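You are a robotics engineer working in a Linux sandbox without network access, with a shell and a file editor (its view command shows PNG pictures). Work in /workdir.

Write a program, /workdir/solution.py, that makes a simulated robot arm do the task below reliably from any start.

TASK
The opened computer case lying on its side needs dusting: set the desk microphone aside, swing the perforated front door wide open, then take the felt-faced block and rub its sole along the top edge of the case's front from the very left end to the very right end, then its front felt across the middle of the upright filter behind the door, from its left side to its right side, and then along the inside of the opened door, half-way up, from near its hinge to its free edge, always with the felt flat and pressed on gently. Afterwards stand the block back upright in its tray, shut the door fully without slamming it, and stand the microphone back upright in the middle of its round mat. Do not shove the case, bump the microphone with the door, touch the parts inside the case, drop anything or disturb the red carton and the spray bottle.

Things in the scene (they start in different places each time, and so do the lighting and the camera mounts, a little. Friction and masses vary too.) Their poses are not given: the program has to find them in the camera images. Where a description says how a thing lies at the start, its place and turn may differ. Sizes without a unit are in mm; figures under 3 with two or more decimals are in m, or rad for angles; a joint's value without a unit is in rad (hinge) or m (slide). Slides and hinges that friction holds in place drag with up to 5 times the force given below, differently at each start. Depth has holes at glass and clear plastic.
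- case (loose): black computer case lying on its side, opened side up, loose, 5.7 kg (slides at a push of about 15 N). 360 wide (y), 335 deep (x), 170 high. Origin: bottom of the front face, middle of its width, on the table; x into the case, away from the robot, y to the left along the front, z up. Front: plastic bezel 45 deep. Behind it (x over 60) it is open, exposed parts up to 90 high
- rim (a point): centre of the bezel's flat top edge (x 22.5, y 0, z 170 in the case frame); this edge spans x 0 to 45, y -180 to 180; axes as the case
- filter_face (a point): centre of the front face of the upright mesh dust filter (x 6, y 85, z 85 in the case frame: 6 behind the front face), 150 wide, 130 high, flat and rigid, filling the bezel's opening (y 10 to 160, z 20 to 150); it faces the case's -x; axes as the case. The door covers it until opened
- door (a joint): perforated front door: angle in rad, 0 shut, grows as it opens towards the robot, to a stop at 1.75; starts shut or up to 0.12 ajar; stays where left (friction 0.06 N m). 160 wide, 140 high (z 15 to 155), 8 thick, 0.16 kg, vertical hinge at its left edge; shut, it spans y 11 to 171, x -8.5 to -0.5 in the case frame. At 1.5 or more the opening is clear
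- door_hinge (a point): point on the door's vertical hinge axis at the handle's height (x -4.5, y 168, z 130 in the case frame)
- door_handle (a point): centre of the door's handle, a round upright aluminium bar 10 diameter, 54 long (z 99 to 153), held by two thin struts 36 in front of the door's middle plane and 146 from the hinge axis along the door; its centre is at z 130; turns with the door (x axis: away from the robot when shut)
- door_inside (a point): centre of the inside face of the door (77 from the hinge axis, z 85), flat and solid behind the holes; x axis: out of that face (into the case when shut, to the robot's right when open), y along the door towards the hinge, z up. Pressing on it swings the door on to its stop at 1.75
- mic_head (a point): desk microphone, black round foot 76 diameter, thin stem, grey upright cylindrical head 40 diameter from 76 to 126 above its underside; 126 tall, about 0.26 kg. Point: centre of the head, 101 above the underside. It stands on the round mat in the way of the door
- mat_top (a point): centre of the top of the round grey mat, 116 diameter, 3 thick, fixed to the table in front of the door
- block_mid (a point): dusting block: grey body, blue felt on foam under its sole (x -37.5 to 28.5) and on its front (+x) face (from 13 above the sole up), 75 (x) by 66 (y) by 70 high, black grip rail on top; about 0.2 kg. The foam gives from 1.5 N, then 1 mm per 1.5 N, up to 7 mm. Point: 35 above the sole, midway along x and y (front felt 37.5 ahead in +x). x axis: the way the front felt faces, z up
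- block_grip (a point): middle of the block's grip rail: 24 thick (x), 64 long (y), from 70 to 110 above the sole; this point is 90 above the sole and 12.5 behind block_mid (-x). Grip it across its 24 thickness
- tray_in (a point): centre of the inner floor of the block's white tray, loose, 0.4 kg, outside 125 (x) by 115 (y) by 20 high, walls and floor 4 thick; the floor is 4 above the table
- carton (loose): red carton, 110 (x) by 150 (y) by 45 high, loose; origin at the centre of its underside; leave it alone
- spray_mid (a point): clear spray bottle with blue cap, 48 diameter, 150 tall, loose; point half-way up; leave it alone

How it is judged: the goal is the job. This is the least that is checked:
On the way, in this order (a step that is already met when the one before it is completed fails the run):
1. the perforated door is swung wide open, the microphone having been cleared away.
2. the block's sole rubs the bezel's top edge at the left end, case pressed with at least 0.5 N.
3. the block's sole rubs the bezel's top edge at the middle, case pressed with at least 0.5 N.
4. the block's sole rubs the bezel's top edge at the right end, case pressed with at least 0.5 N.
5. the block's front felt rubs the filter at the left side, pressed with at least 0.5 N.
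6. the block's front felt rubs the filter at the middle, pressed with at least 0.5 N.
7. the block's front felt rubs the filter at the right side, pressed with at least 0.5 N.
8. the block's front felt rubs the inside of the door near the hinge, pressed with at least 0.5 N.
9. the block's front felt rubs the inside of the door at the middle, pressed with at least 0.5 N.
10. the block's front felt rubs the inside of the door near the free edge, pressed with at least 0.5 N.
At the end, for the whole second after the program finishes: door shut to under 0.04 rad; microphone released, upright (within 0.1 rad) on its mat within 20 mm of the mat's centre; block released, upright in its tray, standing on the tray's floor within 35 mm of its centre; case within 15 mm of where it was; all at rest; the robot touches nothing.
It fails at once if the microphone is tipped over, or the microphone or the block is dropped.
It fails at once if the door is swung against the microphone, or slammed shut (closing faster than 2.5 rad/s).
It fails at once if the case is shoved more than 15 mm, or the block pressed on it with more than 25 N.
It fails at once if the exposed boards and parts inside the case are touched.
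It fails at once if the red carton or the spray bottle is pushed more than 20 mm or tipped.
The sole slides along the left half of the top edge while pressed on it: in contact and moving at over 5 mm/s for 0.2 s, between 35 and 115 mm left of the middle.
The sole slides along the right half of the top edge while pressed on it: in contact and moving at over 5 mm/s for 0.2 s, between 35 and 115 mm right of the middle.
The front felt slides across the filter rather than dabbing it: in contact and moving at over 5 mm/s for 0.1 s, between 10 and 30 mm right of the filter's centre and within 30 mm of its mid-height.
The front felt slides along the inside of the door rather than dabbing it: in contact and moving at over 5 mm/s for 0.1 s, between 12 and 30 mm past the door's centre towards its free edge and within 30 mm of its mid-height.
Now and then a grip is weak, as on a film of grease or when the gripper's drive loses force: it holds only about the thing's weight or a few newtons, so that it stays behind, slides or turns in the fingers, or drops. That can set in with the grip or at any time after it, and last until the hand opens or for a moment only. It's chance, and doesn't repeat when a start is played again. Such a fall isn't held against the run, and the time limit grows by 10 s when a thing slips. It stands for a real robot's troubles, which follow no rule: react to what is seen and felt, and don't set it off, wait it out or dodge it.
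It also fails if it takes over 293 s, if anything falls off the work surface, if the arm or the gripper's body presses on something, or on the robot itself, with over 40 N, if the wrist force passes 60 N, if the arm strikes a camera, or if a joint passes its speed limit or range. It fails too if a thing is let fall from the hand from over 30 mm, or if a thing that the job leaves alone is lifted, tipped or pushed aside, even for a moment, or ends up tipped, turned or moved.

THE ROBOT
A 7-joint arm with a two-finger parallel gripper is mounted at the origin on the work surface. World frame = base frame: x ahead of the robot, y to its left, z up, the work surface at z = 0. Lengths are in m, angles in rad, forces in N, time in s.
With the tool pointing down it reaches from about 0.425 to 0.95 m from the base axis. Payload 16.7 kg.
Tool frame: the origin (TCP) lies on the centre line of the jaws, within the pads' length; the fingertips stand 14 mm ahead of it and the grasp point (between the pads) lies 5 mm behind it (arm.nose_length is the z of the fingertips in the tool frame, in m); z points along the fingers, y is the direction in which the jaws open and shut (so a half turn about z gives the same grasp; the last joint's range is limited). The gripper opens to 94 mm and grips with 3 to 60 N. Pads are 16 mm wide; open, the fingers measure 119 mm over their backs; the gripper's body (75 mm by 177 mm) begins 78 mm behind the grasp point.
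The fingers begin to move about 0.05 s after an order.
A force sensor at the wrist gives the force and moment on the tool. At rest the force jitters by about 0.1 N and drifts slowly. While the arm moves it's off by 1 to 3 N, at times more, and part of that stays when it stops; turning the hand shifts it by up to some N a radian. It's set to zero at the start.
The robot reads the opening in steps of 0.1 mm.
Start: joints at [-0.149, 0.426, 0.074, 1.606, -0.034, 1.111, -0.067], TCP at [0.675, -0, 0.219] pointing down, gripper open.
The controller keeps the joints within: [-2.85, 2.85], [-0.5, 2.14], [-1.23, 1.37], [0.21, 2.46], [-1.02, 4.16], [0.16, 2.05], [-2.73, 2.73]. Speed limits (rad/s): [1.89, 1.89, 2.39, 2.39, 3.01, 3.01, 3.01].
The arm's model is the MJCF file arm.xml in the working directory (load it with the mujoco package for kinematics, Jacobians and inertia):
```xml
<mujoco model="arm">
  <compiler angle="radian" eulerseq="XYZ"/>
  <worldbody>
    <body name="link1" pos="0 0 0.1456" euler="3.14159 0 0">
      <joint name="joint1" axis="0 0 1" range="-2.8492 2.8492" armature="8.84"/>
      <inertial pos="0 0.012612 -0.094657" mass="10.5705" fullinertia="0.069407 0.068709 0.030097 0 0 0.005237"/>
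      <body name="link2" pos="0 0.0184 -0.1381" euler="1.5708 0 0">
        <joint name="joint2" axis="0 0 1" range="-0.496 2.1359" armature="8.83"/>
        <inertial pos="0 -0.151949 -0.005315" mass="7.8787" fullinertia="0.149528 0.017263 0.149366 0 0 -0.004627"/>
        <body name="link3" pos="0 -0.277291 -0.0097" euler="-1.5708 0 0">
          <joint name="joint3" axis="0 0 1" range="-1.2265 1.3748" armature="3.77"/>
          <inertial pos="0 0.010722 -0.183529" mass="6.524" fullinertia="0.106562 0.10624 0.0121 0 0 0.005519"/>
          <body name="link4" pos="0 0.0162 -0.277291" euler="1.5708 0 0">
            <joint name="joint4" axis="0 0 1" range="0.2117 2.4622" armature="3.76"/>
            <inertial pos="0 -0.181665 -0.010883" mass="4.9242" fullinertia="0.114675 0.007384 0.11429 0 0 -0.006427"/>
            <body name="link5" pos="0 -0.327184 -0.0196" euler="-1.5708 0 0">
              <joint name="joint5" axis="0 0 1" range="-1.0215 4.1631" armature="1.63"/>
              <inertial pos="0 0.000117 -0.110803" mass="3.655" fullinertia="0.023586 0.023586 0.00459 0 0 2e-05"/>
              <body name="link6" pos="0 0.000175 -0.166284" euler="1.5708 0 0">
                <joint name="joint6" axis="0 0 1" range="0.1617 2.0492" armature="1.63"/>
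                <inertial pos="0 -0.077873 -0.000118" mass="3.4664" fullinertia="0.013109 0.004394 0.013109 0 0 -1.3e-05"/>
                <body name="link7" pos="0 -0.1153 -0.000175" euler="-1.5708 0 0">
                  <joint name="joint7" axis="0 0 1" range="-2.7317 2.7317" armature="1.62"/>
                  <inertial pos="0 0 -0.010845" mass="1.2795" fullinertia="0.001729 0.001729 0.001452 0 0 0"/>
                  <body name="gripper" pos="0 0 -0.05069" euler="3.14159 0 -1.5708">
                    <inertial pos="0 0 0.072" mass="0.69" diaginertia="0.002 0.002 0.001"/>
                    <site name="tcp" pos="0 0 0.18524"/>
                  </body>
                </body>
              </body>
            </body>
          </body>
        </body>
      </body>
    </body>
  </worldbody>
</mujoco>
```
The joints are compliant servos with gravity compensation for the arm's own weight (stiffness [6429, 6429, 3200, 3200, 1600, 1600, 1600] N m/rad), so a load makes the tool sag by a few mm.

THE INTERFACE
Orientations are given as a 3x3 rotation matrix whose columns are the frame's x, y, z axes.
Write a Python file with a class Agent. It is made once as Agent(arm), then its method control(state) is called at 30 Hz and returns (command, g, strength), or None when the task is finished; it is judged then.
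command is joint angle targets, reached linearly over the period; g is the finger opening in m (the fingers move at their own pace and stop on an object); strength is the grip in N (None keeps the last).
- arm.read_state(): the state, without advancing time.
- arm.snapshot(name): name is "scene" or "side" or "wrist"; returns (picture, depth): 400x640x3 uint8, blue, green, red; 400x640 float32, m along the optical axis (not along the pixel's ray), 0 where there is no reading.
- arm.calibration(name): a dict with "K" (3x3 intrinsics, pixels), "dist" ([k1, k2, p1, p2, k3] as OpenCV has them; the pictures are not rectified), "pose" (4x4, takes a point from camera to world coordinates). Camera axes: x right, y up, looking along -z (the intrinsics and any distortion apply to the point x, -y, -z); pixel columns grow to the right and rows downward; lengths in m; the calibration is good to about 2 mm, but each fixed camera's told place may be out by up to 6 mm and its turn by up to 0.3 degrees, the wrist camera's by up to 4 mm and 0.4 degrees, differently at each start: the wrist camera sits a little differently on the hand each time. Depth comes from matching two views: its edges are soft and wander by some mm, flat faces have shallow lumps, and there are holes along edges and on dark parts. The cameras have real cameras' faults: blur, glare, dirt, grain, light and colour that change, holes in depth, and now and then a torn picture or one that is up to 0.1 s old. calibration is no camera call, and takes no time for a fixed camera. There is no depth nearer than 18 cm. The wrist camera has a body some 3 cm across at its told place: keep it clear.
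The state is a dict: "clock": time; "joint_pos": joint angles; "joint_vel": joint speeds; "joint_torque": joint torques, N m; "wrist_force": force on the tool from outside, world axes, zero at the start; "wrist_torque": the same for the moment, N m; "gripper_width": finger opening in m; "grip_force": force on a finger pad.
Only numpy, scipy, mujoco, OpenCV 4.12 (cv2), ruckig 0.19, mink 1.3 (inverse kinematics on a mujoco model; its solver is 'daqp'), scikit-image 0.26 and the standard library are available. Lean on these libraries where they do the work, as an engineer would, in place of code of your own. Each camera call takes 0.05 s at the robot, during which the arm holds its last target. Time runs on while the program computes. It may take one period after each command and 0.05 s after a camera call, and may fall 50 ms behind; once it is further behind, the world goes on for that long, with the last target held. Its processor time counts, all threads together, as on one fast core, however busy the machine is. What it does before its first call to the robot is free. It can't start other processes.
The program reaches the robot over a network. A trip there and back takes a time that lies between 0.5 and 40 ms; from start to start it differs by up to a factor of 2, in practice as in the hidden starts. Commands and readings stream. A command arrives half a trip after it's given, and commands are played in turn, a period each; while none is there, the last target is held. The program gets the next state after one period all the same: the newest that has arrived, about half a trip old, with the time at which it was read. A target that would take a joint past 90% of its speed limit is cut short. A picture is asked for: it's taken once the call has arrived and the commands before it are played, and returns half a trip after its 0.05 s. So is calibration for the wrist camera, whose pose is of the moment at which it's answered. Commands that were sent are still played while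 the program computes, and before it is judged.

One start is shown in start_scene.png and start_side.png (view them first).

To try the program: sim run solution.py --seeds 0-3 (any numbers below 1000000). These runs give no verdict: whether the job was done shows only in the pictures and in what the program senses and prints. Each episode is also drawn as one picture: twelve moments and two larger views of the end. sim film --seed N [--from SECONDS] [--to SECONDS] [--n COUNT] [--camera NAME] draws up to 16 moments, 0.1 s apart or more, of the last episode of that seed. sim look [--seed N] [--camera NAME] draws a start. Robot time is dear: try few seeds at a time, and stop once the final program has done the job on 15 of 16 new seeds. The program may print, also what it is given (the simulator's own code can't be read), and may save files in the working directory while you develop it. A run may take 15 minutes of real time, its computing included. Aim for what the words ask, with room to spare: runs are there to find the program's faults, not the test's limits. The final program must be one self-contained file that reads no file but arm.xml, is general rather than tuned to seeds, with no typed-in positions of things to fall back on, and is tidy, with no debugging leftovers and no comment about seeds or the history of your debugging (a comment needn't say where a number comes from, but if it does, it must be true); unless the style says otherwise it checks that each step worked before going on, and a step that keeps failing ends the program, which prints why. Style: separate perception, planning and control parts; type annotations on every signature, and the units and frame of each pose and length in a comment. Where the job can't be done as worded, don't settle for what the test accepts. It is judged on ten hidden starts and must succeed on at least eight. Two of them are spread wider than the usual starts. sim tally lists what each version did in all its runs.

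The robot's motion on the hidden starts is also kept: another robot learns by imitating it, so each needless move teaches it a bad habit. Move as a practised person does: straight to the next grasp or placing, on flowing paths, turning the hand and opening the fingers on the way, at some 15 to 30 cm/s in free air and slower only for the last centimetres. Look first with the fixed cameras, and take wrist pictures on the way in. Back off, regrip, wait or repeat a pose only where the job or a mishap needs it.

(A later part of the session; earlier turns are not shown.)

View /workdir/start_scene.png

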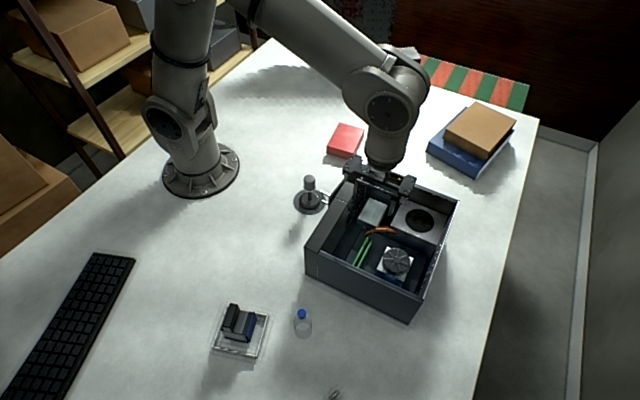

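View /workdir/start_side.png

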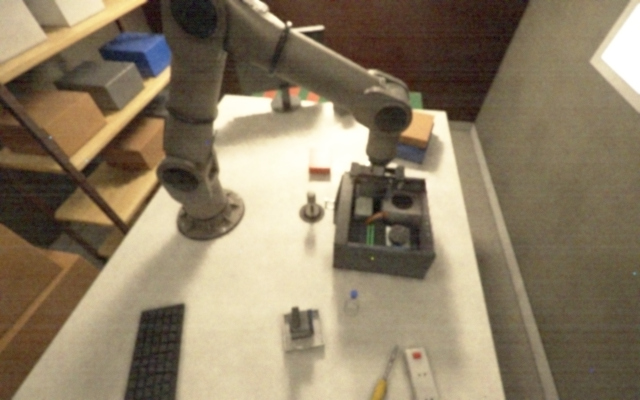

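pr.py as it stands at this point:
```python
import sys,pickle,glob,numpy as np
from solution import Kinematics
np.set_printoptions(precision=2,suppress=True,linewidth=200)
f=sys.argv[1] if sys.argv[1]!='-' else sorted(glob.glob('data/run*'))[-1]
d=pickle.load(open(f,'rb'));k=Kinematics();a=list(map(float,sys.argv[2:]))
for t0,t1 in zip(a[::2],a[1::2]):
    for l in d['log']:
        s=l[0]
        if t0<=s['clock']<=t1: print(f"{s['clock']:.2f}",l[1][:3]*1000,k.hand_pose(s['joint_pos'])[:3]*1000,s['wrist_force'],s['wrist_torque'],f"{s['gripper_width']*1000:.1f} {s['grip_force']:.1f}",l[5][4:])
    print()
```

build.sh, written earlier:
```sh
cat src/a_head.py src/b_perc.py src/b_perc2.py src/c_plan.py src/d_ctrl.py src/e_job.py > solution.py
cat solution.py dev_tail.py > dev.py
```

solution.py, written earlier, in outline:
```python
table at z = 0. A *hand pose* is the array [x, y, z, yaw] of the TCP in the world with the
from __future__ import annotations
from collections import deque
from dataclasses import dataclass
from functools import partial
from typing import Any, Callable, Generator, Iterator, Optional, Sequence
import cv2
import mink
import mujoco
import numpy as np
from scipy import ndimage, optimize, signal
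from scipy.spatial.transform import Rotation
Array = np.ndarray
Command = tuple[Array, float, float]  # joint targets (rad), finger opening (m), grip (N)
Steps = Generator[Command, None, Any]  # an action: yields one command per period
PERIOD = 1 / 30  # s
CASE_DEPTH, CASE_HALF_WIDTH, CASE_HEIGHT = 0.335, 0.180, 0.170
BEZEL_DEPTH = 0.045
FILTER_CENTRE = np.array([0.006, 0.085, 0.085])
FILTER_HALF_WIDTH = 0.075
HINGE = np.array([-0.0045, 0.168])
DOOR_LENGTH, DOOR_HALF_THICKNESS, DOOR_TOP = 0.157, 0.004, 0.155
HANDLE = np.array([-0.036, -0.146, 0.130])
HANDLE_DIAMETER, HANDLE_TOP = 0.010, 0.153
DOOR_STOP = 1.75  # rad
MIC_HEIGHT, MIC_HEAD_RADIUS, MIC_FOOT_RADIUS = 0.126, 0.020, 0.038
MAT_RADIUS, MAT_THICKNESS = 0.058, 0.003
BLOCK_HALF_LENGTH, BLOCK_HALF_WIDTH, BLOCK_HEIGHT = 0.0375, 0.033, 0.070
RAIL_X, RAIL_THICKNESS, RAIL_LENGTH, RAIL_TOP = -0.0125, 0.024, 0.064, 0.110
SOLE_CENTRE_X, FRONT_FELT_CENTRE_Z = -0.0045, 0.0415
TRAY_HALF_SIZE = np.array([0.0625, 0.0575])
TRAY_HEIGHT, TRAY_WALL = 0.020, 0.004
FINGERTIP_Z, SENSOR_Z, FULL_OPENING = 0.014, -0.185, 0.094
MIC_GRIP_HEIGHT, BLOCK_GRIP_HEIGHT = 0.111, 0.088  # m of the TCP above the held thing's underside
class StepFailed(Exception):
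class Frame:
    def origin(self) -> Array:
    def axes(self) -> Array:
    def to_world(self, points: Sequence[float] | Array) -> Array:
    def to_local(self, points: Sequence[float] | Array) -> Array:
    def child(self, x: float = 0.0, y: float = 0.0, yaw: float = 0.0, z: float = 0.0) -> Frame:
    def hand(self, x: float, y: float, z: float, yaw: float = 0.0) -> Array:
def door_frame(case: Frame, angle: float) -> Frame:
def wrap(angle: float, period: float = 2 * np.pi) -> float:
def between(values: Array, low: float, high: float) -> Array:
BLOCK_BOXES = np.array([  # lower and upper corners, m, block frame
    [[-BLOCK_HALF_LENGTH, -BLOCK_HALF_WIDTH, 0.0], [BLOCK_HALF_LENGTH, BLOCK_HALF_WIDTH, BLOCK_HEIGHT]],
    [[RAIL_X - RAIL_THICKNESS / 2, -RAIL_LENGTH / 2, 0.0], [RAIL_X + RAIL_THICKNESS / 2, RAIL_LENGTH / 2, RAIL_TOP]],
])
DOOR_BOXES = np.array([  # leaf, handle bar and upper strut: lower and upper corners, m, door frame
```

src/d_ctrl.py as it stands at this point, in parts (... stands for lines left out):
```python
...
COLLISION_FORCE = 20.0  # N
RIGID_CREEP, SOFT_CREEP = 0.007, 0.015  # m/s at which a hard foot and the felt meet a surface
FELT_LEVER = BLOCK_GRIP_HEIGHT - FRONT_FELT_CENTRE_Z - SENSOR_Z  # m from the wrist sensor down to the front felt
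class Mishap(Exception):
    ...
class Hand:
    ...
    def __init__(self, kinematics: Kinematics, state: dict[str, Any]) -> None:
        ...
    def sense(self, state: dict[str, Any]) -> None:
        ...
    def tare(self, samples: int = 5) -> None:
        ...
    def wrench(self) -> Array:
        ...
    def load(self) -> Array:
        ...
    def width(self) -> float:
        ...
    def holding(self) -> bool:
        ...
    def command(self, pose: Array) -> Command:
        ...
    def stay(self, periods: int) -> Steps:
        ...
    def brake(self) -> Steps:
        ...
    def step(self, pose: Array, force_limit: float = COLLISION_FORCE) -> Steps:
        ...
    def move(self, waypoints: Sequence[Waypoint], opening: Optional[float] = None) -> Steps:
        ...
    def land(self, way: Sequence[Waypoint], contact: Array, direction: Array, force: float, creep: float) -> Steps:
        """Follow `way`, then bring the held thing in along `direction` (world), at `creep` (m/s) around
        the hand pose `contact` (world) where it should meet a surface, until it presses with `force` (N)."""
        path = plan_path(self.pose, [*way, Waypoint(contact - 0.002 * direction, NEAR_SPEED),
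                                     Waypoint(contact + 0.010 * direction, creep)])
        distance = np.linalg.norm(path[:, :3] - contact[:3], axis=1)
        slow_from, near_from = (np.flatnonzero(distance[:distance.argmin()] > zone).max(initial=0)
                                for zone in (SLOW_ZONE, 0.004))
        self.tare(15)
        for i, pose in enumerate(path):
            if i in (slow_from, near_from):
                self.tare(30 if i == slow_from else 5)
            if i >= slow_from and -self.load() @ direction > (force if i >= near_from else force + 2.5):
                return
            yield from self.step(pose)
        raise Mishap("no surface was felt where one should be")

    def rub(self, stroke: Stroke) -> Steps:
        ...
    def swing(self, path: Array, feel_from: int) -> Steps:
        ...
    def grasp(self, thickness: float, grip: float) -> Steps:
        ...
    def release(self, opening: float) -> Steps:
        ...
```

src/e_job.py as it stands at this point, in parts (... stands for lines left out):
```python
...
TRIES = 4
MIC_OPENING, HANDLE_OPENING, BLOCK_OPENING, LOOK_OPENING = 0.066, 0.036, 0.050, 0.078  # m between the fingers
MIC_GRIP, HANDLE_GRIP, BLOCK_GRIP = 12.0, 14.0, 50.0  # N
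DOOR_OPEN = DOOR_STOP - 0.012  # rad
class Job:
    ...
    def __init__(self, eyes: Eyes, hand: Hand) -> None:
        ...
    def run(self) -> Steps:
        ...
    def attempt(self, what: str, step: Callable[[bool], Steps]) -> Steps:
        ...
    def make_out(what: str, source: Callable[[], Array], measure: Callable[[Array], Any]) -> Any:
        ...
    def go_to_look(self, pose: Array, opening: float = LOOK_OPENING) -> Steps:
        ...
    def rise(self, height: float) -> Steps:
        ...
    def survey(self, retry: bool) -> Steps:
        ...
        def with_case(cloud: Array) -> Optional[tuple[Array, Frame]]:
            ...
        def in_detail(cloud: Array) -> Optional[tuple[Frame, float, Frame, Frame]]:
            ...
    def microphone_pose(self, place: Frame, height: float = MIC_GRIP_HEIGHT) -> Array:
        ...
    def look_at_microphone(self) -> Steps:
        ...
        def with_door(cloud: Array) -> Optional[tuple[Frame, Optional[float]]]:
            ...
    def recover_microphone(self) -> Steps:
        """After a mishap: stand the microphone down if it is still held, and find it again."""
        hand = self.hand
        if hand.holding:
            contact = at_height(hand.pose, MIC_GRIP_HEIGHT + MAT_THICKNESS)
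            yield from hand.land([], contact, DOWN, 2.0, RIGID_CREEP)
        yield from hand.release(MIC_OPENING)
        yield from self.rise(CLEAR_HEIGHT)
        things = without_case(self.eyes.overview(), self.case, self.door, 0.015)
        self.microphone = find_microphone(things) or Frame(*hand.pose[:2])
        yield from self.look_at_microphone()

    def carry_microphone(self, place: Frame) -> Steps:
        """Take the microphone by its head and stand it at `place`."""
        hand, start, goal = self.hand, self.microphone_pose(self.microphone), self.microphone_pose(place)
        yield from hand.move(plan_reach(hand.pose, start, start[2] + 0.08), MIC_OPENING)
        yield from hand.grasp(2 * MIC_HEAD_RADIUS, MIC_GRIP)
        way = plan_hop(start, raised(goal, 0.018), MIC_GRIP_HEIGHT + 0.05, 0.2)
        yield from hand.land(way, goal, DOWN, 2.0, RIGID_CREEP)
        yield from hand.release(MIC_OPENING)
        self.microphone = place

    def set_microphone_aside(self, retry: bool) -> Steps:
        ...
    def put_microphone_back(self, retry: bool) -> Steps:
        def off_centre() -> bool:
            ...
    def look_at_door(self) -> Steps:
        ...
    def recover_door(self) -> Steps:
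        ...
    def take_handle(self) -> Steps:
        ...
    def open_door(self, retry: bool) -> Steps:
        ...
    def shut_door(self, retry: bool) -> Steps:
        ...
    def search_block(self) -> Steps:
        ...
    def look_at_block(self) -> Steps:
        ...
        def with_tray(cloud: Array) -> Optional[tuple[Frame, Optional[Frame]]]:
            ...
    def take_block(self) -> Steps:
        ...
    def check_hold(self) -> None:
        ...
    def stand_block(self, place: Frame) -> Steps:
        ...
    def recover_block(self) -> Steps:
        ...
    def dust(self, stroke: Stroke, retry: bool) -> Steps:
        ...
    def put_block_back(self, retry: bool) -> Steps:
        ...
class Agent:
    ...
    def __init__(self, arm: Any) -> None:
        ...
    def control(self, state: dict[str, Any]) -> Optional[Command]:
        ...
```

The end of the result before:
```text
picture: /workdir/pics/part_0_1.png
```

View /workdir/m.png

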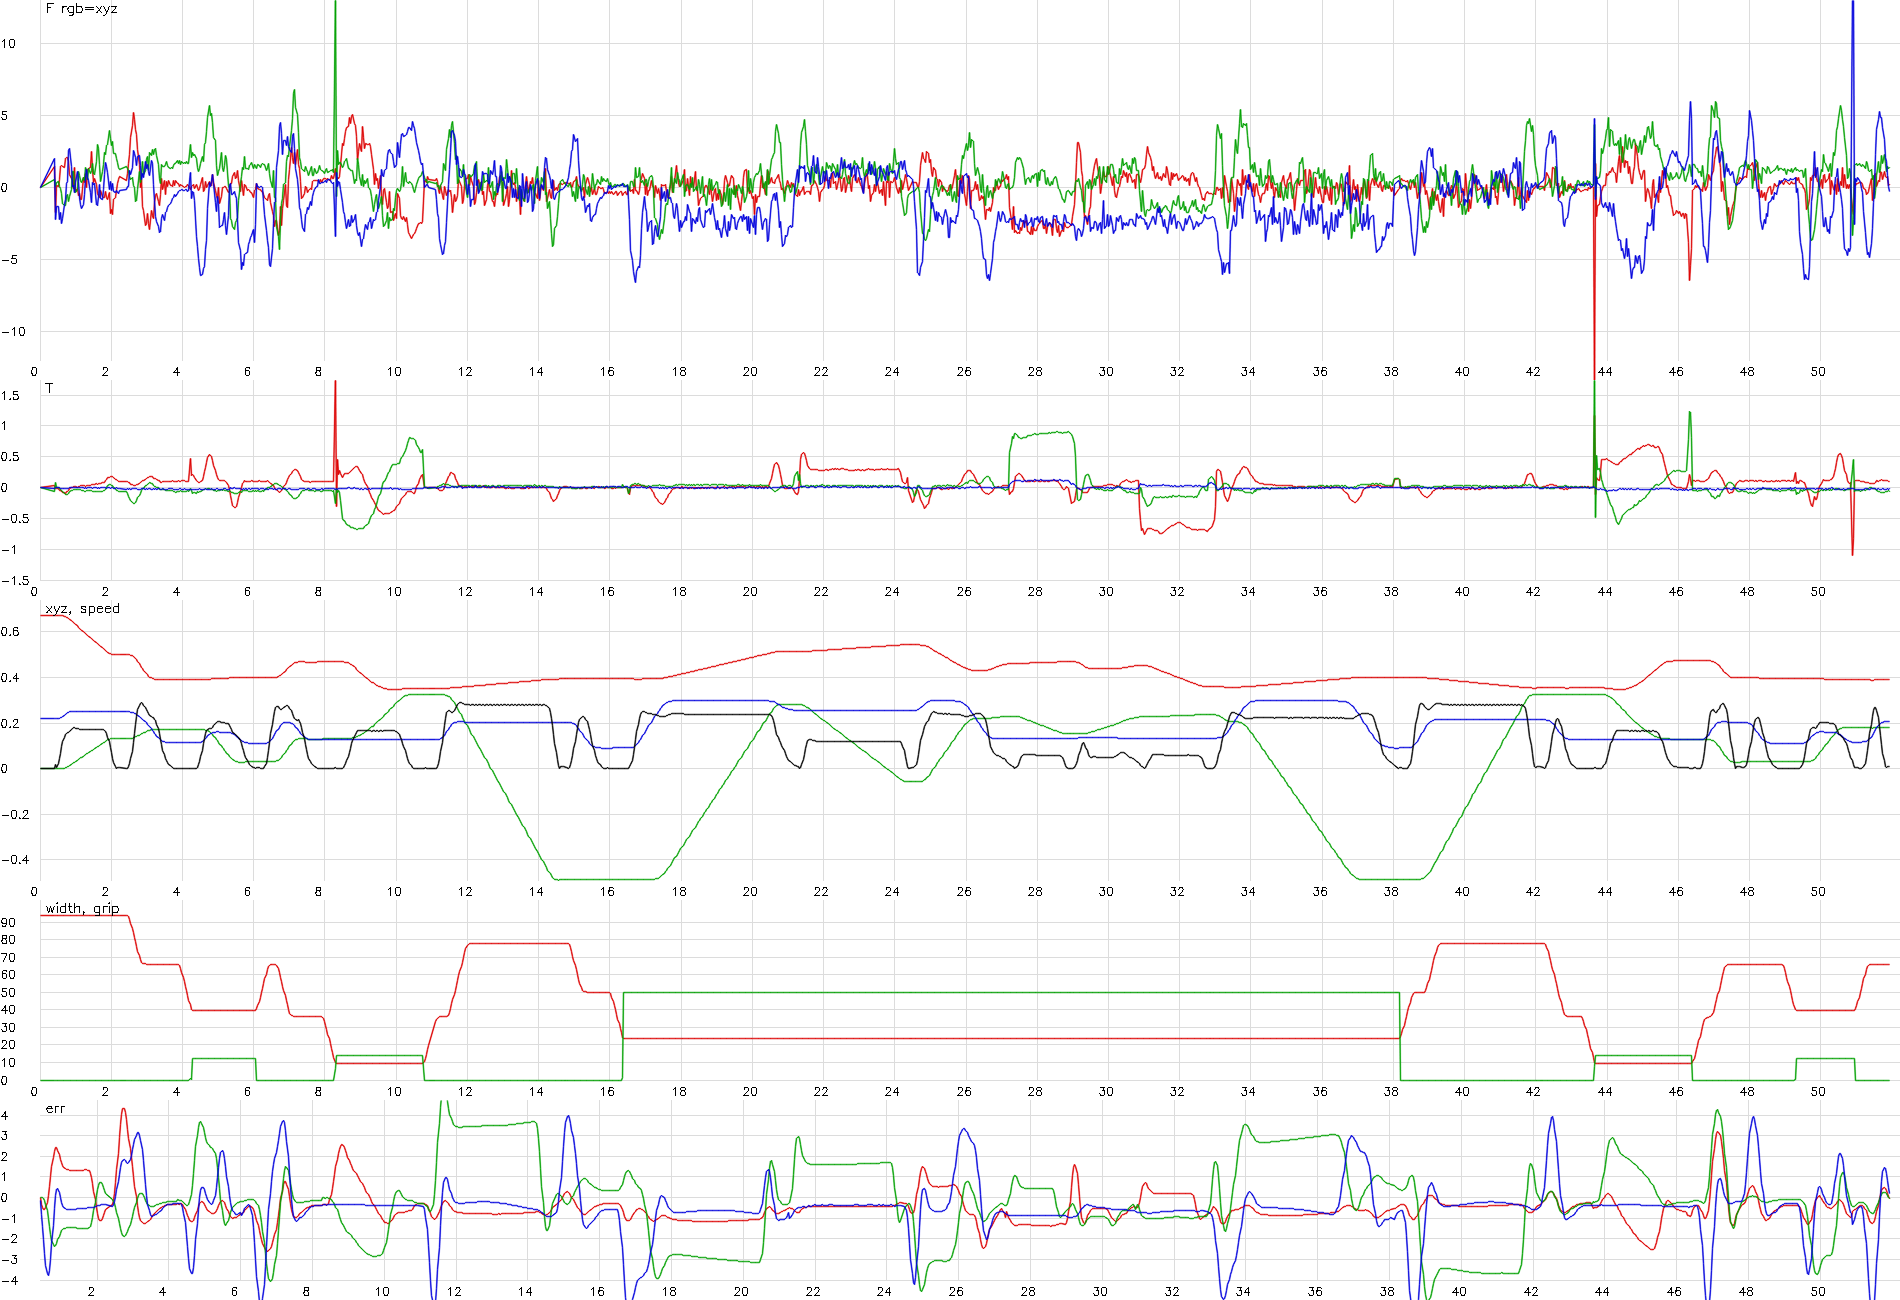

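```bash
cd /workdir; python pr.py data/run_1799215294.781.pkl 5.6 6.25 50.5 51.05 20.8 21.5
```

View /workdir/pics/part_0_1.png

```text
5.62 [400.    30.01 123.99] [399.48  28.8  128.21] [-0.25  0.26 -4.38] [-0.07 -0.07 -0.01] 39.8 12.0 attempt/set_microphone_aside/carry_microphone/land/step
5.65 [400.    30.   121.26] [399.33  28.89 124.51] [ 0.5   0.77 -5.7 ] [ 0.   -0.08 -0.03] 39.8 12.0 attempt/set_microphone_aside/carry_microphone/land/step
5.68 [400.    30.   118.98] [399.2   29.08 121.36] [ 0.    1.36 -5.18] [ 0.07 -0.05 -0.03] 39.8 12.0 attempt/set_microphone_aside/carry_microphone/land/step
5.72 [400.    30.   117.13] [399.09  29.27 118.75] [-0.58  1.26 -5.46] [ 0.08 -0.05 -0.01] 39.8 12.0 attempt/set_microphone_aside/carry_microphone/land/step
5.75 [400.    30.   115.64] [399.03  29.42 116.66] [ 0.21  2.15 -4.67] [ 0.11 -0.04 -0.03] 39.8 12.0 attempt/set_microphone_aside/carry_microphone/land/step
5.78 [400.    30.   114.48] [399.01  29.53 115.  ] [ 0.17  1.32 -4.61] [ 0.1  -0.06 -0.01] 39.8 12.0 attempt/set_microphone_aside/carry_microphone/land/step
5.82 [400.    30.   113.59] [399.01  29.6  113.73] [-0.24  1.35 -4.55] [ 0.1  -0.05 -0.03] 39.8 12.0 attempt/set_microphone_aside/carry_microphone/land/step
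5.85 [400.    30.   112.93] [399.02  29.66 112.78] [-0.11  1.28 -3.95] [ 0.1  -0.06 -0.02] 39.8 12.0 attempt/set_microphone_aside/carry_microphone/land/step
5.88 [400.    30.   112.44] [399.05  29.71 112.1 ] [-0.21  1.56 -3.79] [ 0.11 -0.07 -0.02] 39.8 12.0 attempt/set_microphone_aside/carry_microphone/land/step
5.92 [400.    30.   112.08] [399.09  29.74 111.62] [-0.31  1.63 -3.49] [ 0.1  -0.06 -0.03] 39.8 12.0 attempt/set_microphone_aside/carry_microphone/land/step
5.95 [400.    30.   111.79] [399.13  29.76 111.29] [-0.38  1.74 -3.33] [ 0.11 -0.07 -0.02] 39.8 12.0 attempt/set_microphone_aside/carry_microphone/land/step
5.98 [400.    30.   111.79] [399.18  29.78 111.07] [-0.68  1.31 -2.91] [ 0.1  -0.05 -0.02] 39.8 12.0 attempt/set_microphone_aside/carry_microphone/release
6.02 [400.    30.   111.79] [399.2   29.8  110.93] [-0.23  1.61 -3.83] [ 0.1  -0.06 -0.02] 39.8 12.0 attempt/set_microphone_aside/carry_microphone/release
6.05 [400.    30.   111.79] [399.22  29.81 111.01] [-0.14  1.48 -2.57] [ 0.1  -0.04 -0.02] 39.8 12.0 attempt/set_microphone_aside/carry_microphone/release
6.08 [400.    30.   111.79] [399.28  29.83 111.12] [0.31 1.31 0.25] [ 0.09 -0.07 -0.01] 40.7 0.0 attempt/set_microphone_aside/carry_microphone/release
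6.12 [400.    30.   111.79] [399.37  29.85 111.24] [-0.05  1.6   0.06] [ 0.1  -0.05 -0.01] 42.5 0.0 attempt/set_microphone_aside/carry_microphone/release
6.15 [400.    30.   111.79] [399.46  29.88 111.33] [-0.11  1.57  0.01] [ 0.11 -0.06 -0.03] 44.7 0.0 attempt/set_microphone_aside/carry_microphone/release
6.18 [400.    30.   111.79] [399.53  29.89 111.39] [-0.16  1.41  0.1 ] [ 0.1  -0.06 -0.01] 47.2 0.0 attempt/set_microphone_aside/carry_microphone/release
6.22 [400.    30.   111.84] [399.57  29.9  111.43] [-0.28  1.59  0.08] [ 0.1  -0.06 -0.02] 49.8 0.0 attempt/open_door/take_handle/move/step
6.25 [400.   30.  112.1] [399.59  29.91 111.47] [-0.3   1.67 -0.  ] [ 0.1  -0.05 -0.02] 52.3 0.0 attempt/open_door/take_handle/move/step

50.51 [390.64 175.17 146.22] [390.62 172.39 151.98] [-0.31  4.81  0.37] [ 0.53 -0.03 -0.01] 39.8 12.0 attempt/put_microphone_back/carry_microphone/land/step
50.54 [390.55 177.07 142.14] [390.52 175.69 148.36] [ 0.44  5.67 -0.36] [ 0.55 -0.03 -0.03] 39.8 12.0 attempt/put_microphone_back/carry_microphone/land/step
50.58 [390.5  178.29 137.99] [390.4  178.03 144.26] [ 0.11  5.38 -0.81] [ 0.52 -0.03 -0.03] 39.8 12.0 attempt/put_microphone_back/carry_microphone/land/step
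50.61 [390.47 178.96 134.  ] [390.27 179.48 139.9 ] [ 1.38  4.71 -1.43] [ 0.46 -0.03 -0.03] 39.8 12.0 attempt/put_microphone_back/carry_microphone/land/step
50.64 [390.46 179.27 130.32] [390.13 180.2  135.53] [ 0.01  4.25 -3.13] [ 0.38 -0.04 -0.02] 39.8 12.0 attempt/put_microphone_back/carry_microphone/land/step
50.67 [390.45 179.38 127.09] [389.97 180.36 131.38] [ 0.93  3.47 -4.26] [ 0.28 -0.04 -0.04] 39.8 12.0 attempt/put_microphone_back/carry_microphone/land/step
50.71 [390.45 179.41 124.33] [389.82 180.19 127.64] [-0.04  2.25 -4.49] [ 0.21 -0.03 -0.03] 39.8 12.0 attempt/put_microphone_back/carry_microphone/land/step
50.74 [390.45 179.41 122.04] [389.68 179.87 124.42] [ 0.24  0.66 -4.75] [ 0.12 -0.04 -0.02] 39.8 12.0 attempt/put_microphone_back/carry_microphone/land/step
50.77 [390.45 179.41 120.17] [389.58 179.56 121.76] [-0.04  0.78 -4.27] [ 0.08 -0.04 -0.02] 39.8 12.0 attempt/put_microphone_back/carry_microphone/land/step
50.81 [390.45 179.41 118.67] [389.52 179.31 119.61] [ 0.22  1.32 -4.44] [ 0.07 -0.03 -0.02] 39.8 12.0 attempt/put_microphone_back/carry_microphone/land/step
50.84 [390.45 179.41 117.5 ] [389.49 179.14 117.94] [-0.07  0.95 -4.19] [ 0.08 -0.04 -0.02] 39.8 12.0 attempt/put_microphone_back/carry_microphone/land/step
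50.88 [390.45 179.41 117.5 ] [389.55 179.03 116.72] [-1.46 -3.31 20.99] [-1.11  0.29 -0.02] 39.8 12.0 attempt/put_microphone_back/carry_microphone/release
50.91 [390.45 179.41 117.5 ] [389.78 178.99 116.21] [-1.87 -2.2  17.19] [-0.82  0.46 -0.02] 39.8 12.0 attempt/put_microphone_back/carry_microphone/release
50.94 [390.45 179.41 117.5 ] [389.86 178.98 116.43] [ 0.43  1.55 -2.6 ] [ 0.1  -0.07 -0.02] 39.8 12.0 attempt/put_microphone_back/carry_microphone/release
50.98 [390.45 179.41 117.5 ] [389.88 179.01 116.64] [0.12 1.57 0.61] [ 0.11 -0.04 -0.04] 40.7 0.0 attempt/put_microphone_back/carry_microphone/release
51.01 [390.45 179.41 117.5 ] [389.93 179.06 116.8 ] [0.29 1.64 0.44] [ 0.11 -0.05 -0.03] 42.5 0.0 attempt/put_microphone_back/carry_microphone/release
51.04 [390.45 179.41 117.5 ] [389.99 179.11 116.92] [0.31 1.52 0.69] [ 0.12 -0.05 -0.03] 44.7 0.0 attempt/put_microphone_back/carry_microphone/release

20.82 [514.05 281.64 270.42] [513.42 283.13 273.06] [-0.11  1.59 -3.27] [0.13 0.01 0.  ] 23.7 50.0 attempt/dust/land/step
20.86 [514.05 281.65 268.21] [513.35 282.88 270.02] [-0.07  0.54 -4.13] [0.04 0.04 0.01] 23.7 50.0 attempt/dust/land/step
20.89 [514.05 281.65 266.32] [513.28 282.46 267.44] [-0.43 -0.96 -3.92] [-0.01  0.04 -0.01] 23.7 50.0 attempt/dust/land/step
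20.93 [514.05 281.65 264.67] [513.26 282.05 265.32] [-0.02 -0.27 -3.37] [-0.02  0.03  0.01] 23.7 50.0 attempt/dust/land/step
20.96 [514.05 281.65 263.23] [513.26 281.75 263.58] [ 0.12  0.03 -3.41] [-0.02  0.02 -0.  ] 23.7 50.0 attempt/dust/land/step
20.99 [514.05 281.65 261.96] [513.29 281.55 262.13] [ 0.46  0.15 -3.25] [-0.02  0.02 -0.01] 23.7 50.0 attempt/dust/land/step
21.02 [514.05 281.65 260.86] [513.33 281.43 260.87] [ 0.31  0.15 -2.8 ] [-0.    0.03 -0.01] 23.7 50.0 attempt/dust/land/step
21.06 [514.05 281.65 259.92] [513.37 281.37 259.79] [-0.02 -0.34 -2.61] [-0.01  0.03 -0.  ] 23.7 50.0 attempt/dust/land/step
21.09 [514.05 281.65 259.11] [513.39 281.33 258.85] [ 0.33 -0.27 -2.81] [-0.01  0.02 -0.  ] 23.7 50.0 attempt/dust/land/step
21.12 [514.05 281.65 258.43] [513.42 281.31 258.06] [ 0.12  0.21 -2.73] [-0.01  0.02 -0.01] 23.7 50.0 attempt/dust/land/step
21.16 [514.05 281.65 257.84] [513.44 281.3  257.39] [ 0.29  0.07 -1.42] [-0.03  0.07 -0.01] 23.7 50.0 attempt/dust/land/step
21.19 [514.05 281.65 257.3 ] [513.46 281.31 256.86] [-0.  -0.  -0.3] [-0.06  0.18 -0.01] 23.7 50.0 attempt/dust/land/step
21.23 [514.05 281.65 256.79] [513.5  281.33 256.44] [-0.48 -0.4   0.32] [-0.1   0.21 -0.02] 23.7 50.0 attempt/dust/land/step
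21.26 [514.06 281.6  256.78] [513.53 281.35 256.06] [-0.64  0.09  1.23] [-0.12  0.25 -0.  ] 23.7 50.0 attempt/dust/rub/step
21.29 [514.08 281.33 256.76] [513.55 281.35 255.74] [-0.14  0.48  0.36] [-0.07  0.12 -0.  ] 23.7 50.0 attempt/dust/rub/step
21.32 [514.14 280.64 256.76] [513.56 281.3  255.79] [-0.53  1.37  1.52] [ 0.14  0.21 -0.  ] 23.7 50.0 attempt/dust/rub/step
21.36 [514.26 279.36 256.77] [513.6  281.1  255.93] [-0.28  2.92  1.33] [0.45 0.07 0.01] 23.7 50.0 attempt/dust/rub/step
21.39 [514.44 277.37 256.79] [513.69 280.49 256.07] [-0.29  3.81  1.43] [0.53 0.   0.01] 23.7 50.0 attempt/dust/rub/step
21.43 [514.68 274.67 256.8 ] [513.82 279.22 256.17] [0.06 4.22 1.36] [0.56 0.02 0.01] 23.7 50.0 attempt/dust/rub/step
21.46 [514.97 271.37 256.82] [514.   277.13 256.24] [-0.47  4.7   1.56] [0.55 0.02 0.01] 23.7 50.0 attempt/dust/rub/step
21.49 [515.31 267.65 256.82] [514.25 274.22 256.28] [-0.32  3.89  0.43] [0.51 0.03 0.01] 23.7 50.0 attempt/dust/rub/step
```

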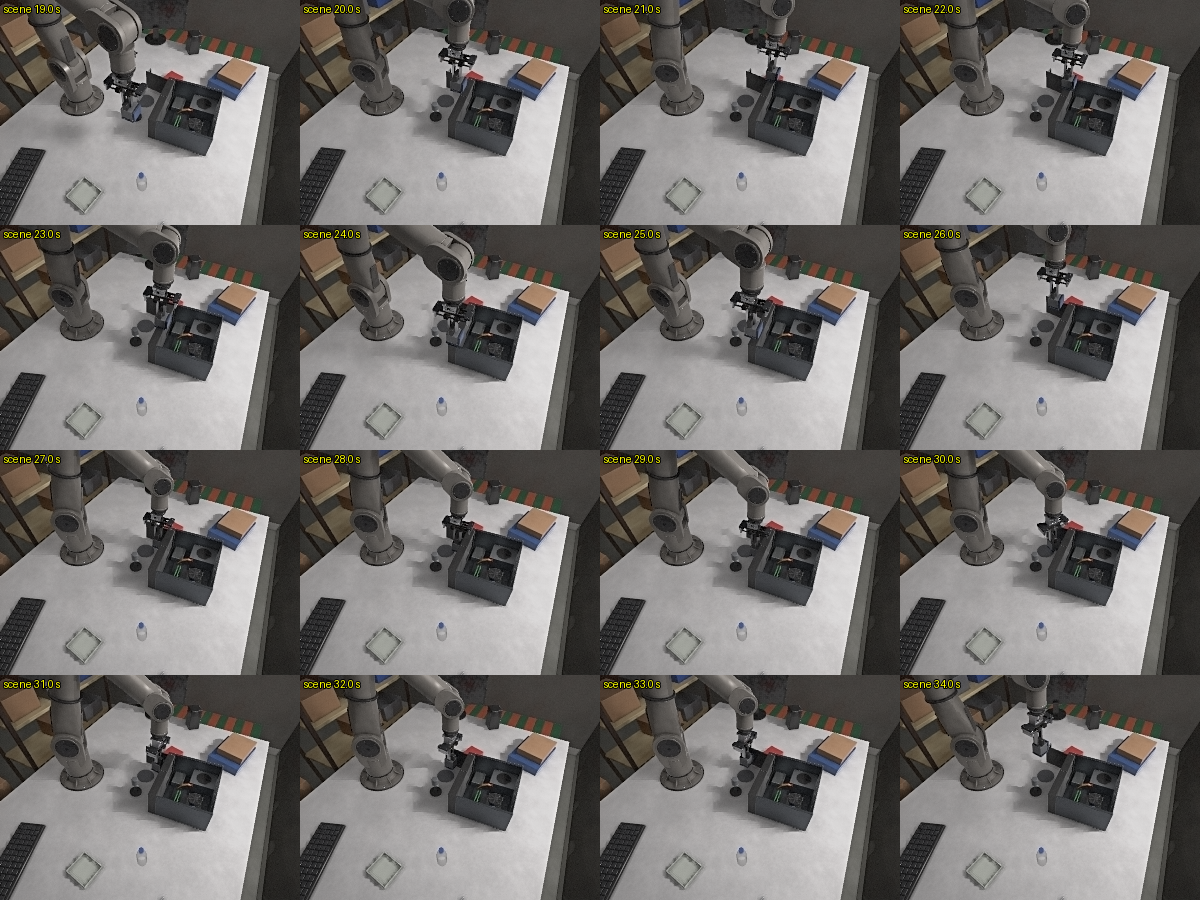

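```bash
cd /workdir; python pr.py data/run_1799215294.781.pkl 49.2 50.5 | cut -c1-130; cat > mic.py <<'E'
import sys,pickle,glob,numpy as np
from solution import Kinematics
np.set_printoptions(precision=2,suppress=True,linewidth=200)
k=Kinematics()
for f in sorted(glob.glob('data/run*'))[-int(sys.argv[1]):]:
    L=pickle.load(open(f,'rb'))['log'];z=lambda l:k.hand_pose(l[0]['joint_pos'])[2]*1000
    for i in range(1,len(L)):
        a,b=L[i-1][5],L[i][5]
        if 'carry_mic' in a and a.endswith('grasp') and not b.endswith('grasp'): print(f[-12:],'grasp z',round(z(L[i]),1),end=' ')
        if 'carry_mic' in a and 'land' in a and 'land' not in b: print('stop',np.array([z(l) for l in L[i-2:i+3]]),np.array([l[0]['wrist_force'][2] for l in L[i-2:i+3]]))
E
python mic.py 4
```

```text
49.21 [396.98  29.76 110.87] [396.61  29.68 110.6 ] [0.25 1.03 0.57] [ 0.11 -0.05 -0.02] 45.4 0.0 attempt/put_microphone_back/carr
49.24 [396.98  29.76 110.87] [396.61  29.68 110.6 ] [0.3  1.19 0.58] [ 0.1  -0.06 -0.02] 42.8 0.0 attempt/put_microphone_back/carr
49.27 [396.98  29.76 110.87] [396.61  29.68 110.6 ] [0.26 1.39 0.69] [ 0.24 -0.04 -0.  ] 40.1 0.4 attempt/put_microphone_back/carr
49.31 [396.98  29.76 110.87] [396.61  29.68 110.59] [ 0.71  1.17 -0.34] [ 0.07 -0.12 -0.02] 39.8 12.0 attempt/put_microphone_back/
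49.34 [396.98  29.76 110.91] [396.61  29.68 110.59] [ 0.5   1.27 -0.08] [ 0.09 -0.08 -0.02] 39.8 12.0 attempt/put_microphone_back/
49.38 [396.98  29.76 111.09] [396.61  29.68 110.6 ] [ 0.7   1.21 -0.94] [ 0.06 -0.09 -0.02] 39.8 12.0 attempt/put_microphone_back/
49.41 [396.98  29.76 111.59] [396.56  29.67 110.63] [ 0.37  1.14 -3.08] [ 0.12 -0.08 -0.02] 39.8 12.0 attempt/put_microphone_back/
49.44 [396.98  29.77 112.57] [396.45  29.65 110.83] [ 0.3   1.16 -3.8 ] [ 0.11 -0.04 -0.02] 39.8 12.0 attempt/put_microphone_back/
49.48 [396.98  29.78 114.22] [396.32  29.62 111.38] [ 0.24  1.16 -4.68] [ 0.1  -0.06 -0.02] 39.8 12.0 attempt/put_microphone_back/
49.51 [396.97  29.85 116.67] [396.17  29.6  112.48] [-0.05  0.7  -5.6 ] [ 0.08 -0.04 -0.01] 39.8 12.0 attempt/put_microphone_back/
49.54 [396.97  30.04 119.96] [396.02  29.59 114.33] [-0.09  0.88 -6.38] [ 0.07 -0.04 -0.02] 39.8 12.0 attempt/put_microphone_back/
49.58 [396.95  30.46 124.07] [395.86  29.65 117.04] [-0.43  1.29 -6.06] [ 0.03 -0.04 -0.03] 39.8 12.0 attempt/put_microphone_back/
49.61 [396.91  31.24 128.84] [395.72  29.85 120.66] [-1.5   0.03 -6.36] [-0.02 -0.03 -0.02] 39.8 12.0 attempt/put_microphone_back/
49.64 [396.86  32.53 134.  ] [395.62  30.31 125.14] [-1.17 -1.79 -6.38] [-0.1  -0.03 -0.02] 39.8 12.0 attempt/put_microphone_back/
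49.67 [396.77  34.48 139.26] [395.56  31.18 130.27] [-0.74 -2.61 -5.49] [-0.17 -0.04 -0.02] 39.8 12.0 attempt/put_microphone_back/
49.71 [396.66  37.17 144.27] [395.56  32.64 135.77] [ 0.67 -3.49 -3.11] [-0.24 -0.04 -0.01] 39.8 12.0 attempt/put_microphone_back/
49.74 [396.5   40.66 148.75] [395.6   34.82 141.29] [ 0.51 -3.66 -1.  ] [-0.29 -0.05 -0.02] 39.8 12.0 attempt/put_microphone_back/
49.77 [396.32  44.94 152.5 ] [395.67  37.83 146.47] [ 0.82 -3.65 -0.42] [-0.31 -0.06 -0.02] 39.8 12.0 attempt/put_microphone_back/
49.81 [396.1   49.93 155.46] [395.76  41.7  151.02] [ 0.84 -2.92  2.5 ] [-0.14 -0.08 -0.01] 39.8 12.0 attempt/put_microphone_back/
49.84 [395.85  55.52 157.64] [395.77  46.4  154.68] [ 1.38 -2.32  0.71] [-0.19 -0.08 -0.03] 39.8 12.0 attempt/put_microphone_back/
49.88 [395.59  61.55 159.13] [395.72  51.82 157.45] [ 0.66 -1.55  1.11] [-0.19 -0.08 -0.01] 39.8 12.0 attempt/put_microphone_back/
49.91 [395.32  67.89 160.07] [395.59  57.84 159.37] [ 0.43 -0.75  1.38] [-0.13 -0.07 -0.02] 39.8 12.0 attempt/put_microphone_back/
49.94 [395.03  74.41 160.6 ] [395.39  64.26 160.55] [0.35 0.   0.41] [-0.04 -0.07 -0.01] 39.8 12.0 attempt/put_microphone_back/car
49.98 [394.74  81.02 160.85] [395.1   70.93 161.15] [ 0.02  0.5  -0.06] [ 0.02 -0.06 -0.02] 39.8 12.0 attempt/put_microphone_back/
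50.01 [394.45  87.66 160.96] [394.76  77.72 161.36] [ 0.53  1.24 -0.59] [ 0.07 -0.04 -0.02] 39.8 12.0 attempt/put_microphone_back/
50.04 [394.16  94.32 160.99] [394.39  84.53 161.32] [-0.06  1.1  -1.68] [ 0.11 -0.04 -0.02] 39.8 12.0 attempt/put_microphone_back/
50.08 [393.87 100.98 161.  ] [394.    91.31 161.18] [ 0.84  2.28 -2.69] [ 0.13 -0.05 -0.03] 39.8 12.0 attempt/put_microphone_back/
50.11 [393.58 107.64 161.  ] [393.6   98.06 161.02] [ 0.9   1.72 -2.7 ] [ 0.12 -0.04 -0.03] 39.8 12.0 attempt/put_microphone_back/
50.14 [393.29 114.3  161.  ] [393.23 104.78 160.88] [ 0.37  1.64 -2.08] [ 0.12 -0.04 -0.02] 39.8 12.0 attempt/put_microphone_back/
50.17 [393.   120.96 161.  ] [392.87 111.46 160.77] [ 0.55  1.32 -3.03] [ 0.11 -0.04 -0.03] 39.8 12.0 attempt/put_microphone_back/
50.21 [392.71 127.62 160.99] [392.53 118.14 160.69] [ 0.62  1.11 -2.92] [ 0.11 -0.03 -0.02] 39.8 12.0 attempt/put_microphone_back/
50.24 [392.42 134.27 160.94] [392.21 124.81 160.64] [ 1.    1.44 -3.18] [ 0.11 -0.05 -0.02] 39.8 12.0 attempt/put_microphone_back/
50.27 [392.13 140.87 160.76] [391.9  131.48 160.58] [-0.51  1.68 -2.01] [ 0.12 -0.03 -0.02] 39.8 12.0 attempt/put_microphone_back/
50.31 [391.85 147.35 160.32] [391.62 138.13 160.49] [ 0.47  0.8  -2.09] [ 0.13 -0.04 -0.01] 39.8 12.0 attempt/put_microphone_back/
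50.34 [391.58 153.55 159.48] [391.36 144.74 160.25] [-0.04  2.45 -1.58] [ 0.17 -0.02 -0.02] 39.8 12.0 attempt/put_microphone_back/
50.38 [391.33 159.32 158.08] [391.14 151.21 159.74] [-0.2   2.21 -0.1 ] [ 0.24 -0.03 -0.03] 39.8 12.0 attempt/put_microphone_back/
50.41 [391.1  164.48 156.04] [390.96 157.4  158.77] [0.21 2.74 0.68] [ 0.31 -0.02 -0.03] 39.8 12.0 attempt/put_microphone_back/car
50.44 [390.91 168.89 153.33] [390.82 163.12 157.21] [-0.5   3.98  0.79] [ 0.41 -0.02 -0.03] 39.8 12.0 attempt/put_microphone_back/
50.48 [390.75 172.46 150.01] [390.71 168.17 154.95] [0.59 4.26 1.32] [ 0.49 -0.02 -0.03] 39.8 12.0 attempt/put_microphone_back/car

5289.837.pkl grasp z 113.1 stop [111.53 111.24 111.04 110.91 110.98] [-2.81 -2.54 -2.28 -3.26 -2.17]
5289.837.pkl grasp z 110.2 stop [113.88 113.72 113.58 113.45 113.49] [-2.28 -1.91 -1.84 -2.81 -1.93]
5291.910.pkl grasp z 113.2 stop [110.57 110.38 110.19 110.13 110.19] [-2.65 -2.93  4.63 11.23 -1.35]
5291.910.pkl grasp z 110.3 stop [113.46 113.28 113.19 113.19 113.27] [-2.91 -2.54 13.46 15.76  0.69]
5294.781.pkl grasp z 113.5 stop [111.62 111.29 111.07 110.93 111.01] [-3.49 -3.33 -2.91 -3.83 -2.57]
5294.781.pkl grasp z 110.6 stop [119.61 117.94 116.72 116.21 116.43] [-4.44 -4.19 20.99 17.19 -2.6 ]
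```

```bash
cd /workdir; python - <<'E'
s=open('src/d_ctrl.py').read()
s=s.replace('''            if i in (slow_from, near_from):
                self.tare(30 if i == slow_from else 5)
''','''            if i == slow_from:
                self.tare(30)
''')
open('src/d_ctrl.py','w').write(s)
s=open('src/e_job.py').read()
s=s.replace("DOWN, 2.0, RIGID_CREEP","DOWN, 2.5, RIGID_CREEP")
open('src/e_job.py','w').write(s)
E
sh build.sh; sim run dev.py --seeds 4-11 | grep -v drawn; python mic.py 8
```

```text
seed 4: ran (61.57 s, 0.46 s of it while the program computed)
  peaks (forces smoothed over 0.04 s; joint_speed as a share of its limit): {'wrist_N': 7.2, 'joint_speed': 0.48}
  printed:
    At 31.1 s, trying to dust the inside of the door: the block has moved in the fingers.
    At 38.5 s, trying to put the block back: the grip went weak.
    Done.
    data/run_1799215401.825.pkl end 60.0833
    find_block=[410, -323, 4, 68]; find_microphone=[510, 108, 0, 0]; door=0.073; front=[621, 32, 0, -83] 0.073; microphone=[513, 119, 3, 0]; mat=[508, 122, 3, 0]; plan_free_spot=[408, 46, 0, 0]; door=1.691; block=[414, -319, 4, 63]; tray=[404, -324, 4, 63]; hold=6.9,85.1,0.070; hold=6.2,84.9,0.055; hold=-4.4,88.2,-0.105; block=[512, 120, 3, 1319]; hold=-1.0,87.3,-0.015; block=[507, 121, 3, 1304]; hold=-1.1,87.3,-0.017; door=1.744; microphone=[406, 46, 0, 0]; door=0.000; microphone=[507, 121, 3, 0]; door=0.000
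    DIP land 0.66 rub[3.1..4.9] DIP rub 0.66 DIP land 0.66 rub[3.5..4.0] DIP rub 0.66 DIP land 0.66 rub[3.0..3.7] DIP rub 0.66 DIP land 0.66 rub[2.9..3.7] DIP rub 0.34 DIP land 0.31 grasp:16N release:10N
seed 5: ran (45.83 s, 0.4 s of it while the program computed)
  peaks (forces smoothed over 0.04 s; joint_speed as a share of its limit): {'wrist_N': 9.13, 'joint_speed': 0.52}
  printed:
    Done.
    data/run_1799215387.722.pkl end 44.35
    find_block=[539, 355, 4, -183]; find_microphone=[481, 14, 0, 0]; door=0.005; front=[600, -50, 0, -47] 0.005; microphone=[480, 24, 3, 0]; mat=[485, 19, 3, 0]; plan_free_spot=[384, -42, 0, 0]; door=1.728; block=[539, 357, 4, -68]; tray=[543, 348, 4, -97]; hold=0.6,87.2,-0.017; hold=0.2,87.3,-0.017; hold=0.1,87.3,-0.011; hold=0.1,87.6,-0.016; door=1.744; microphone=[381, -42, 0, 0]; door=0.000; microphone=[484, 18, 2, 0]; door=0.002
    release:13N rub[3.1..5.1] rub[3.5..3.8] rub[3.2..3.9] release:14N
seed 6: ran (47.01 s, 0.44 s of it while the program computed)
  peaks (forces smoothed over 0.04 s; joint_speed as a share of its limit): {'wrist_N': 9.79, 'joint_speed': 0.5}
  printed:
    Done.
    data/run_1799215388.508.pkl end 45.55
    find_block=[391, 473, 4, 434]; find_microphone=[481, 48, 0, 0]; door=0.122; front=[590, -17, 0, -25] 0.122; microphone=[479, 54, 3, 0]; mat=[476, 61, 3, 0]; plan_free_spot=[392, -34, 0, 0]; door=1.738; block=[391, 470, 4, 354]; tray=[398, 477, 4, 289]; hold=0.8,87.2,-0.023; hold=0.7,87.4,-0.021; hold=0.4,87.3,-0.017; hold=0.4,87.7,-0.016; door=1.750; microphone=[389, -34, 0, 0]; door=0.005; microphone=[476, 60, 2, 0]; door=0.005
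    release:15N grasp:13N rub[3.7..5.2] rub[3.6..3.9] rub[2.6..3.6] grasp:13N release:14N
seed 7: ran (52.31 s, 0.44 s of it while the program computed)
  peaks (forces smoothed over 0.04 s; joint_speed as a share of its limit): {'wrist_N': 10.54, 'joint_speed': 0.48}
  printed:
    Done.
    data/run_1799215392.753.pkl end 50.825
    find_block=[355, -372, 4, -147]; find_microphone=[445, 170, 0, 0]; door=0.036; front=[551, 120, 0, -52] 0.036; microphone=[446, 175, 3, 0]; mat=[441, 178, 3, 0]; plan_free_spot=[376, 86, 0, 0]; door=1.719; block=[357, -374, 4, -182]; tray=[365, -377, 4, -58]; hold=-0.7,87.5,-0.018; hold=-0.9,87.6,-0.019; hold=-1.2,87.5,-0.015; hold=-0.8,87.8,-0.015; door=1.750; microphone=[373, 86, 0, 0]; door=0.002; microphone=[440, 177, 2, 0]; door=0.002
    release:14N grasp:11N rub[3.7..4.9] rub[3.5..4.0] rub[2.8..3.6] release:14N
seed 8: ran (50.72 s, 0.33 s of it while the program computed)
  peaks (forces smoothed over 0.04 s; joint_speed as a share of its limit): {'wrist_N': 7.56, 'joint_speed': 0.48}
  printed:
    Done.
    data/run_1799215426.945.pkl end 49.2667
    find_block=[345, -296, 4, -28]; find_microphone=[460, 143, 0, 0]; door=0.107; front=[582, 90, 0, 51] 0.107; microphone=[456, 148, 3, 0]; mat=[459, 151, 3, 0]; plan_free_spot=[400, 46, 0, 0]; door=1.707; block=[343, -293, 4, -33]; tray=[352, -290, 4, 103]; hold=-0.5,87.5,-0.021; hold=-0.7,87.7,-0.019; hold=-0.6,87.5,-0.018; hold=-0.7,87.8,-0.014; door=1.741; microphone=[397, 46, 0, 0]; door=0.000; microphone=[457, 150, 2, 0]; door=0.002
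    grasp:10N rub[3.7..4.8] rub[3.4..3.7] rub[2.7..3.9] grasp:13N release:11N
seed 9: ran (44.29 s, 0.42 s of it while the program computed)
  peaks (forces smoothed over 0.04 s; joint_speed as a share of its limit): {'wrist_N': 18.22, 'joint_speed': 0.49}
  printed:
    Done.
    data/run_1799215424.923.pkl end 42.8167
    find_block=[398, 380, 4, 508]; find_microphone=[407, 142, 0, 0]; door=0.088; front=[529, 79, 0, 55] 0.088; microphone=[408, 151, 3, 0]; mat=[413, 154, 3, 0]; plan_free_spot=[392, 6, 0, 0]; door=1.670; block=[402, 382, 4, 398]; tray=[400, 371, 4, 309]; hold=0.2,87.1,-0.017; hold=0.0,87.3,-0.014; hold=0.2,87.2,-0.017; hold=0.0,87.6,-0.018; door=1.750; microphone=[390, 6, 0, 0]; door=0.000; microphone=[412, 153, 3, 0]; door=0.000
    release:13N grasp:14N rub[3.2..5.1] rub[3.5..4.0] rub[2.8..3.9] release:9N release:26N
seed 10: ran (49.01 s, 0.39 s of it while the program computed)
  peaks (forces smoothed over 0.04 s; joint_speed as a share of its limit): {'wrist_N': 10.13, 'joint_speed': 0.51}
  printed:
    Done.
    data/run_1799215430.476.pkl end 47.5667
    find_block=[427, -398, 4, 286]; find_microphone=[452, -40, 0, 0]; door=0.064; front=[567, -124, 0, -70] 0.064; microphone=[449, -37, 3, 0]; mat=[448, -40, 3, 0]; plan_free_spot=[360, -122, 0, 0]; door=1.750; block=[428, -401, 4, 281]; tray=[419, -401, 4, 293]; hold=-0.4,87.1,-0.017; hold=-0.4,87.2,-0.013; hold=-0.6,87.0,-0.016; hold=-0.5,87.4,-0.013; door=1.737; microphone=[357, -122, 0, 0]; door=0.000; microphone=[447, -41, 3, 0]; door=0.000
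    release:15N rub[3.5..5.2] rub[3.3..3.9] rub[3.2..3.6] grasp:14N release:12N
seed 11: ran (48.49 s, 0.41 s of it while the program computed)
  peaks (forces smoothed over 0.04 s; joint_speed as a share of its limit): {'wrist_N': 12.23, 'joint_speed': 0.51}
  printed:
    Done.
    data/run_1799215438.006.pkl end 47.025
    find_block=[403, -302, 4, 47]; find_microphone=[466, -43, 0, 0]; door=0.017; front=[565, -95, 0, -95] 0.017; microphone=[466, -33, 3, 0]; mat=[461, -32, 3, 0]; plan_free_spot=[384, -122, 0, 0]; door=1.710; block=[404, -299, 4, 57]; tray=[411, -300, 4, 91]; hold=-0.8,87.6,-0.018; hold=-0.8,87.7,-0.018; hold=-1.1,87.5,-0.021; hold=-0.9,88.0,-0.015; door=1.741; microphone=[382, -122, 0, 0]; door=0.000; microphone=[460, -32, 2, 0]; door=0.002
    release:16N rub[3.6..5.3] rub[3.6..3.9] rub[3.3..3.8] release:17N
8 run
5387.722.pkl grasp z 113.3 stop [110.63 110.45 110.27 110.19 110.26] [-2.84 -2.54  4.52 10.54  0.11]
5387.722.pkl grasp z 110.5 stop [113.66 113.51 113.44 113.45 113.52] [-2.81 -1.95  9.51 11.28 -2.81]
5388.508.pkl grasp z 113.2 stop [110.44 110.24 110.14 110.11 110.16] [-2.55 -2.   12.61  8.13  0.69]
5388.508.pkl grasp z 110.4 stop [113.55 113.39 113.33 113.36 113.42] [-3.02 -0.11 11.59  9.15 -2.8 ]
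5392.753.pkl grasp z 113.3 stop [110.52 110.33 110.21 110.18 110.22] [-2.42 -2.41 12.19  7.03  0.34]
5392.753.pkl grasp z 110.4 stop [113.54 113.38 113.33 113.35 113.41] [-2.8   2.15 12.4  10.54 -1.62]
5401.825.pkl grasp z 113.4 stop [110.69 110.52 110.35 110.32 110.39] [-2.53 -2.46  4.58  6.56 -0.91]
5401.825.pkl grasp z 110.7 stop [113.9  113.73 113.71 113.75 113.81] [-2.94  4.18  8.28  5.95 -2.5 ]
5424.923.pkl grasp z 113.6 stop [110.87 110.7  110.59 110.55 110.62] [-2.83 -2.49  8.74 10.66  0.28]
5424.923.pkl grasp z 110.9 stop [118.22 116.86 115.93 115.56 115.75] [-3.85 -4.17 23.02 22.48 -2.47]
5426.945.pkl grasp z 113.2 stop [110.57 110.38 110.21 110.17 110.23] [-2.94 -2.91  5.32  5.8  -1.33]
5426.945.pkl grasp z 110.5 stop [113.68 113.53 113.42 113.44 113.51] [-2.82 -2.64  8.14  7.47 -2.9 ]
5430.476.pkl grasp z 113.6 stop [110.81 110.64 110.55 110.54 110.6 ] [-2.13 -0.44 13.31 10.72 -0.11]
5430.476.pkl grasp z 110.9 stop [114.15 113.95 113.9  113.94 114.02] [-2.6   1.26 11.38  8.04 -2.44]
5438.006.pkl grasp z 113.2 stop [110.39 110.2  110.1  110.05 110.11] [-2.45  0.44 12.1  13.91  3.  ]
5438.006.pkl grasp z 110.3 stop [113.43 113.25 113.18 113.19 113.27] [-2.47  1.47 13.37 15.17  2.2 ]
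```

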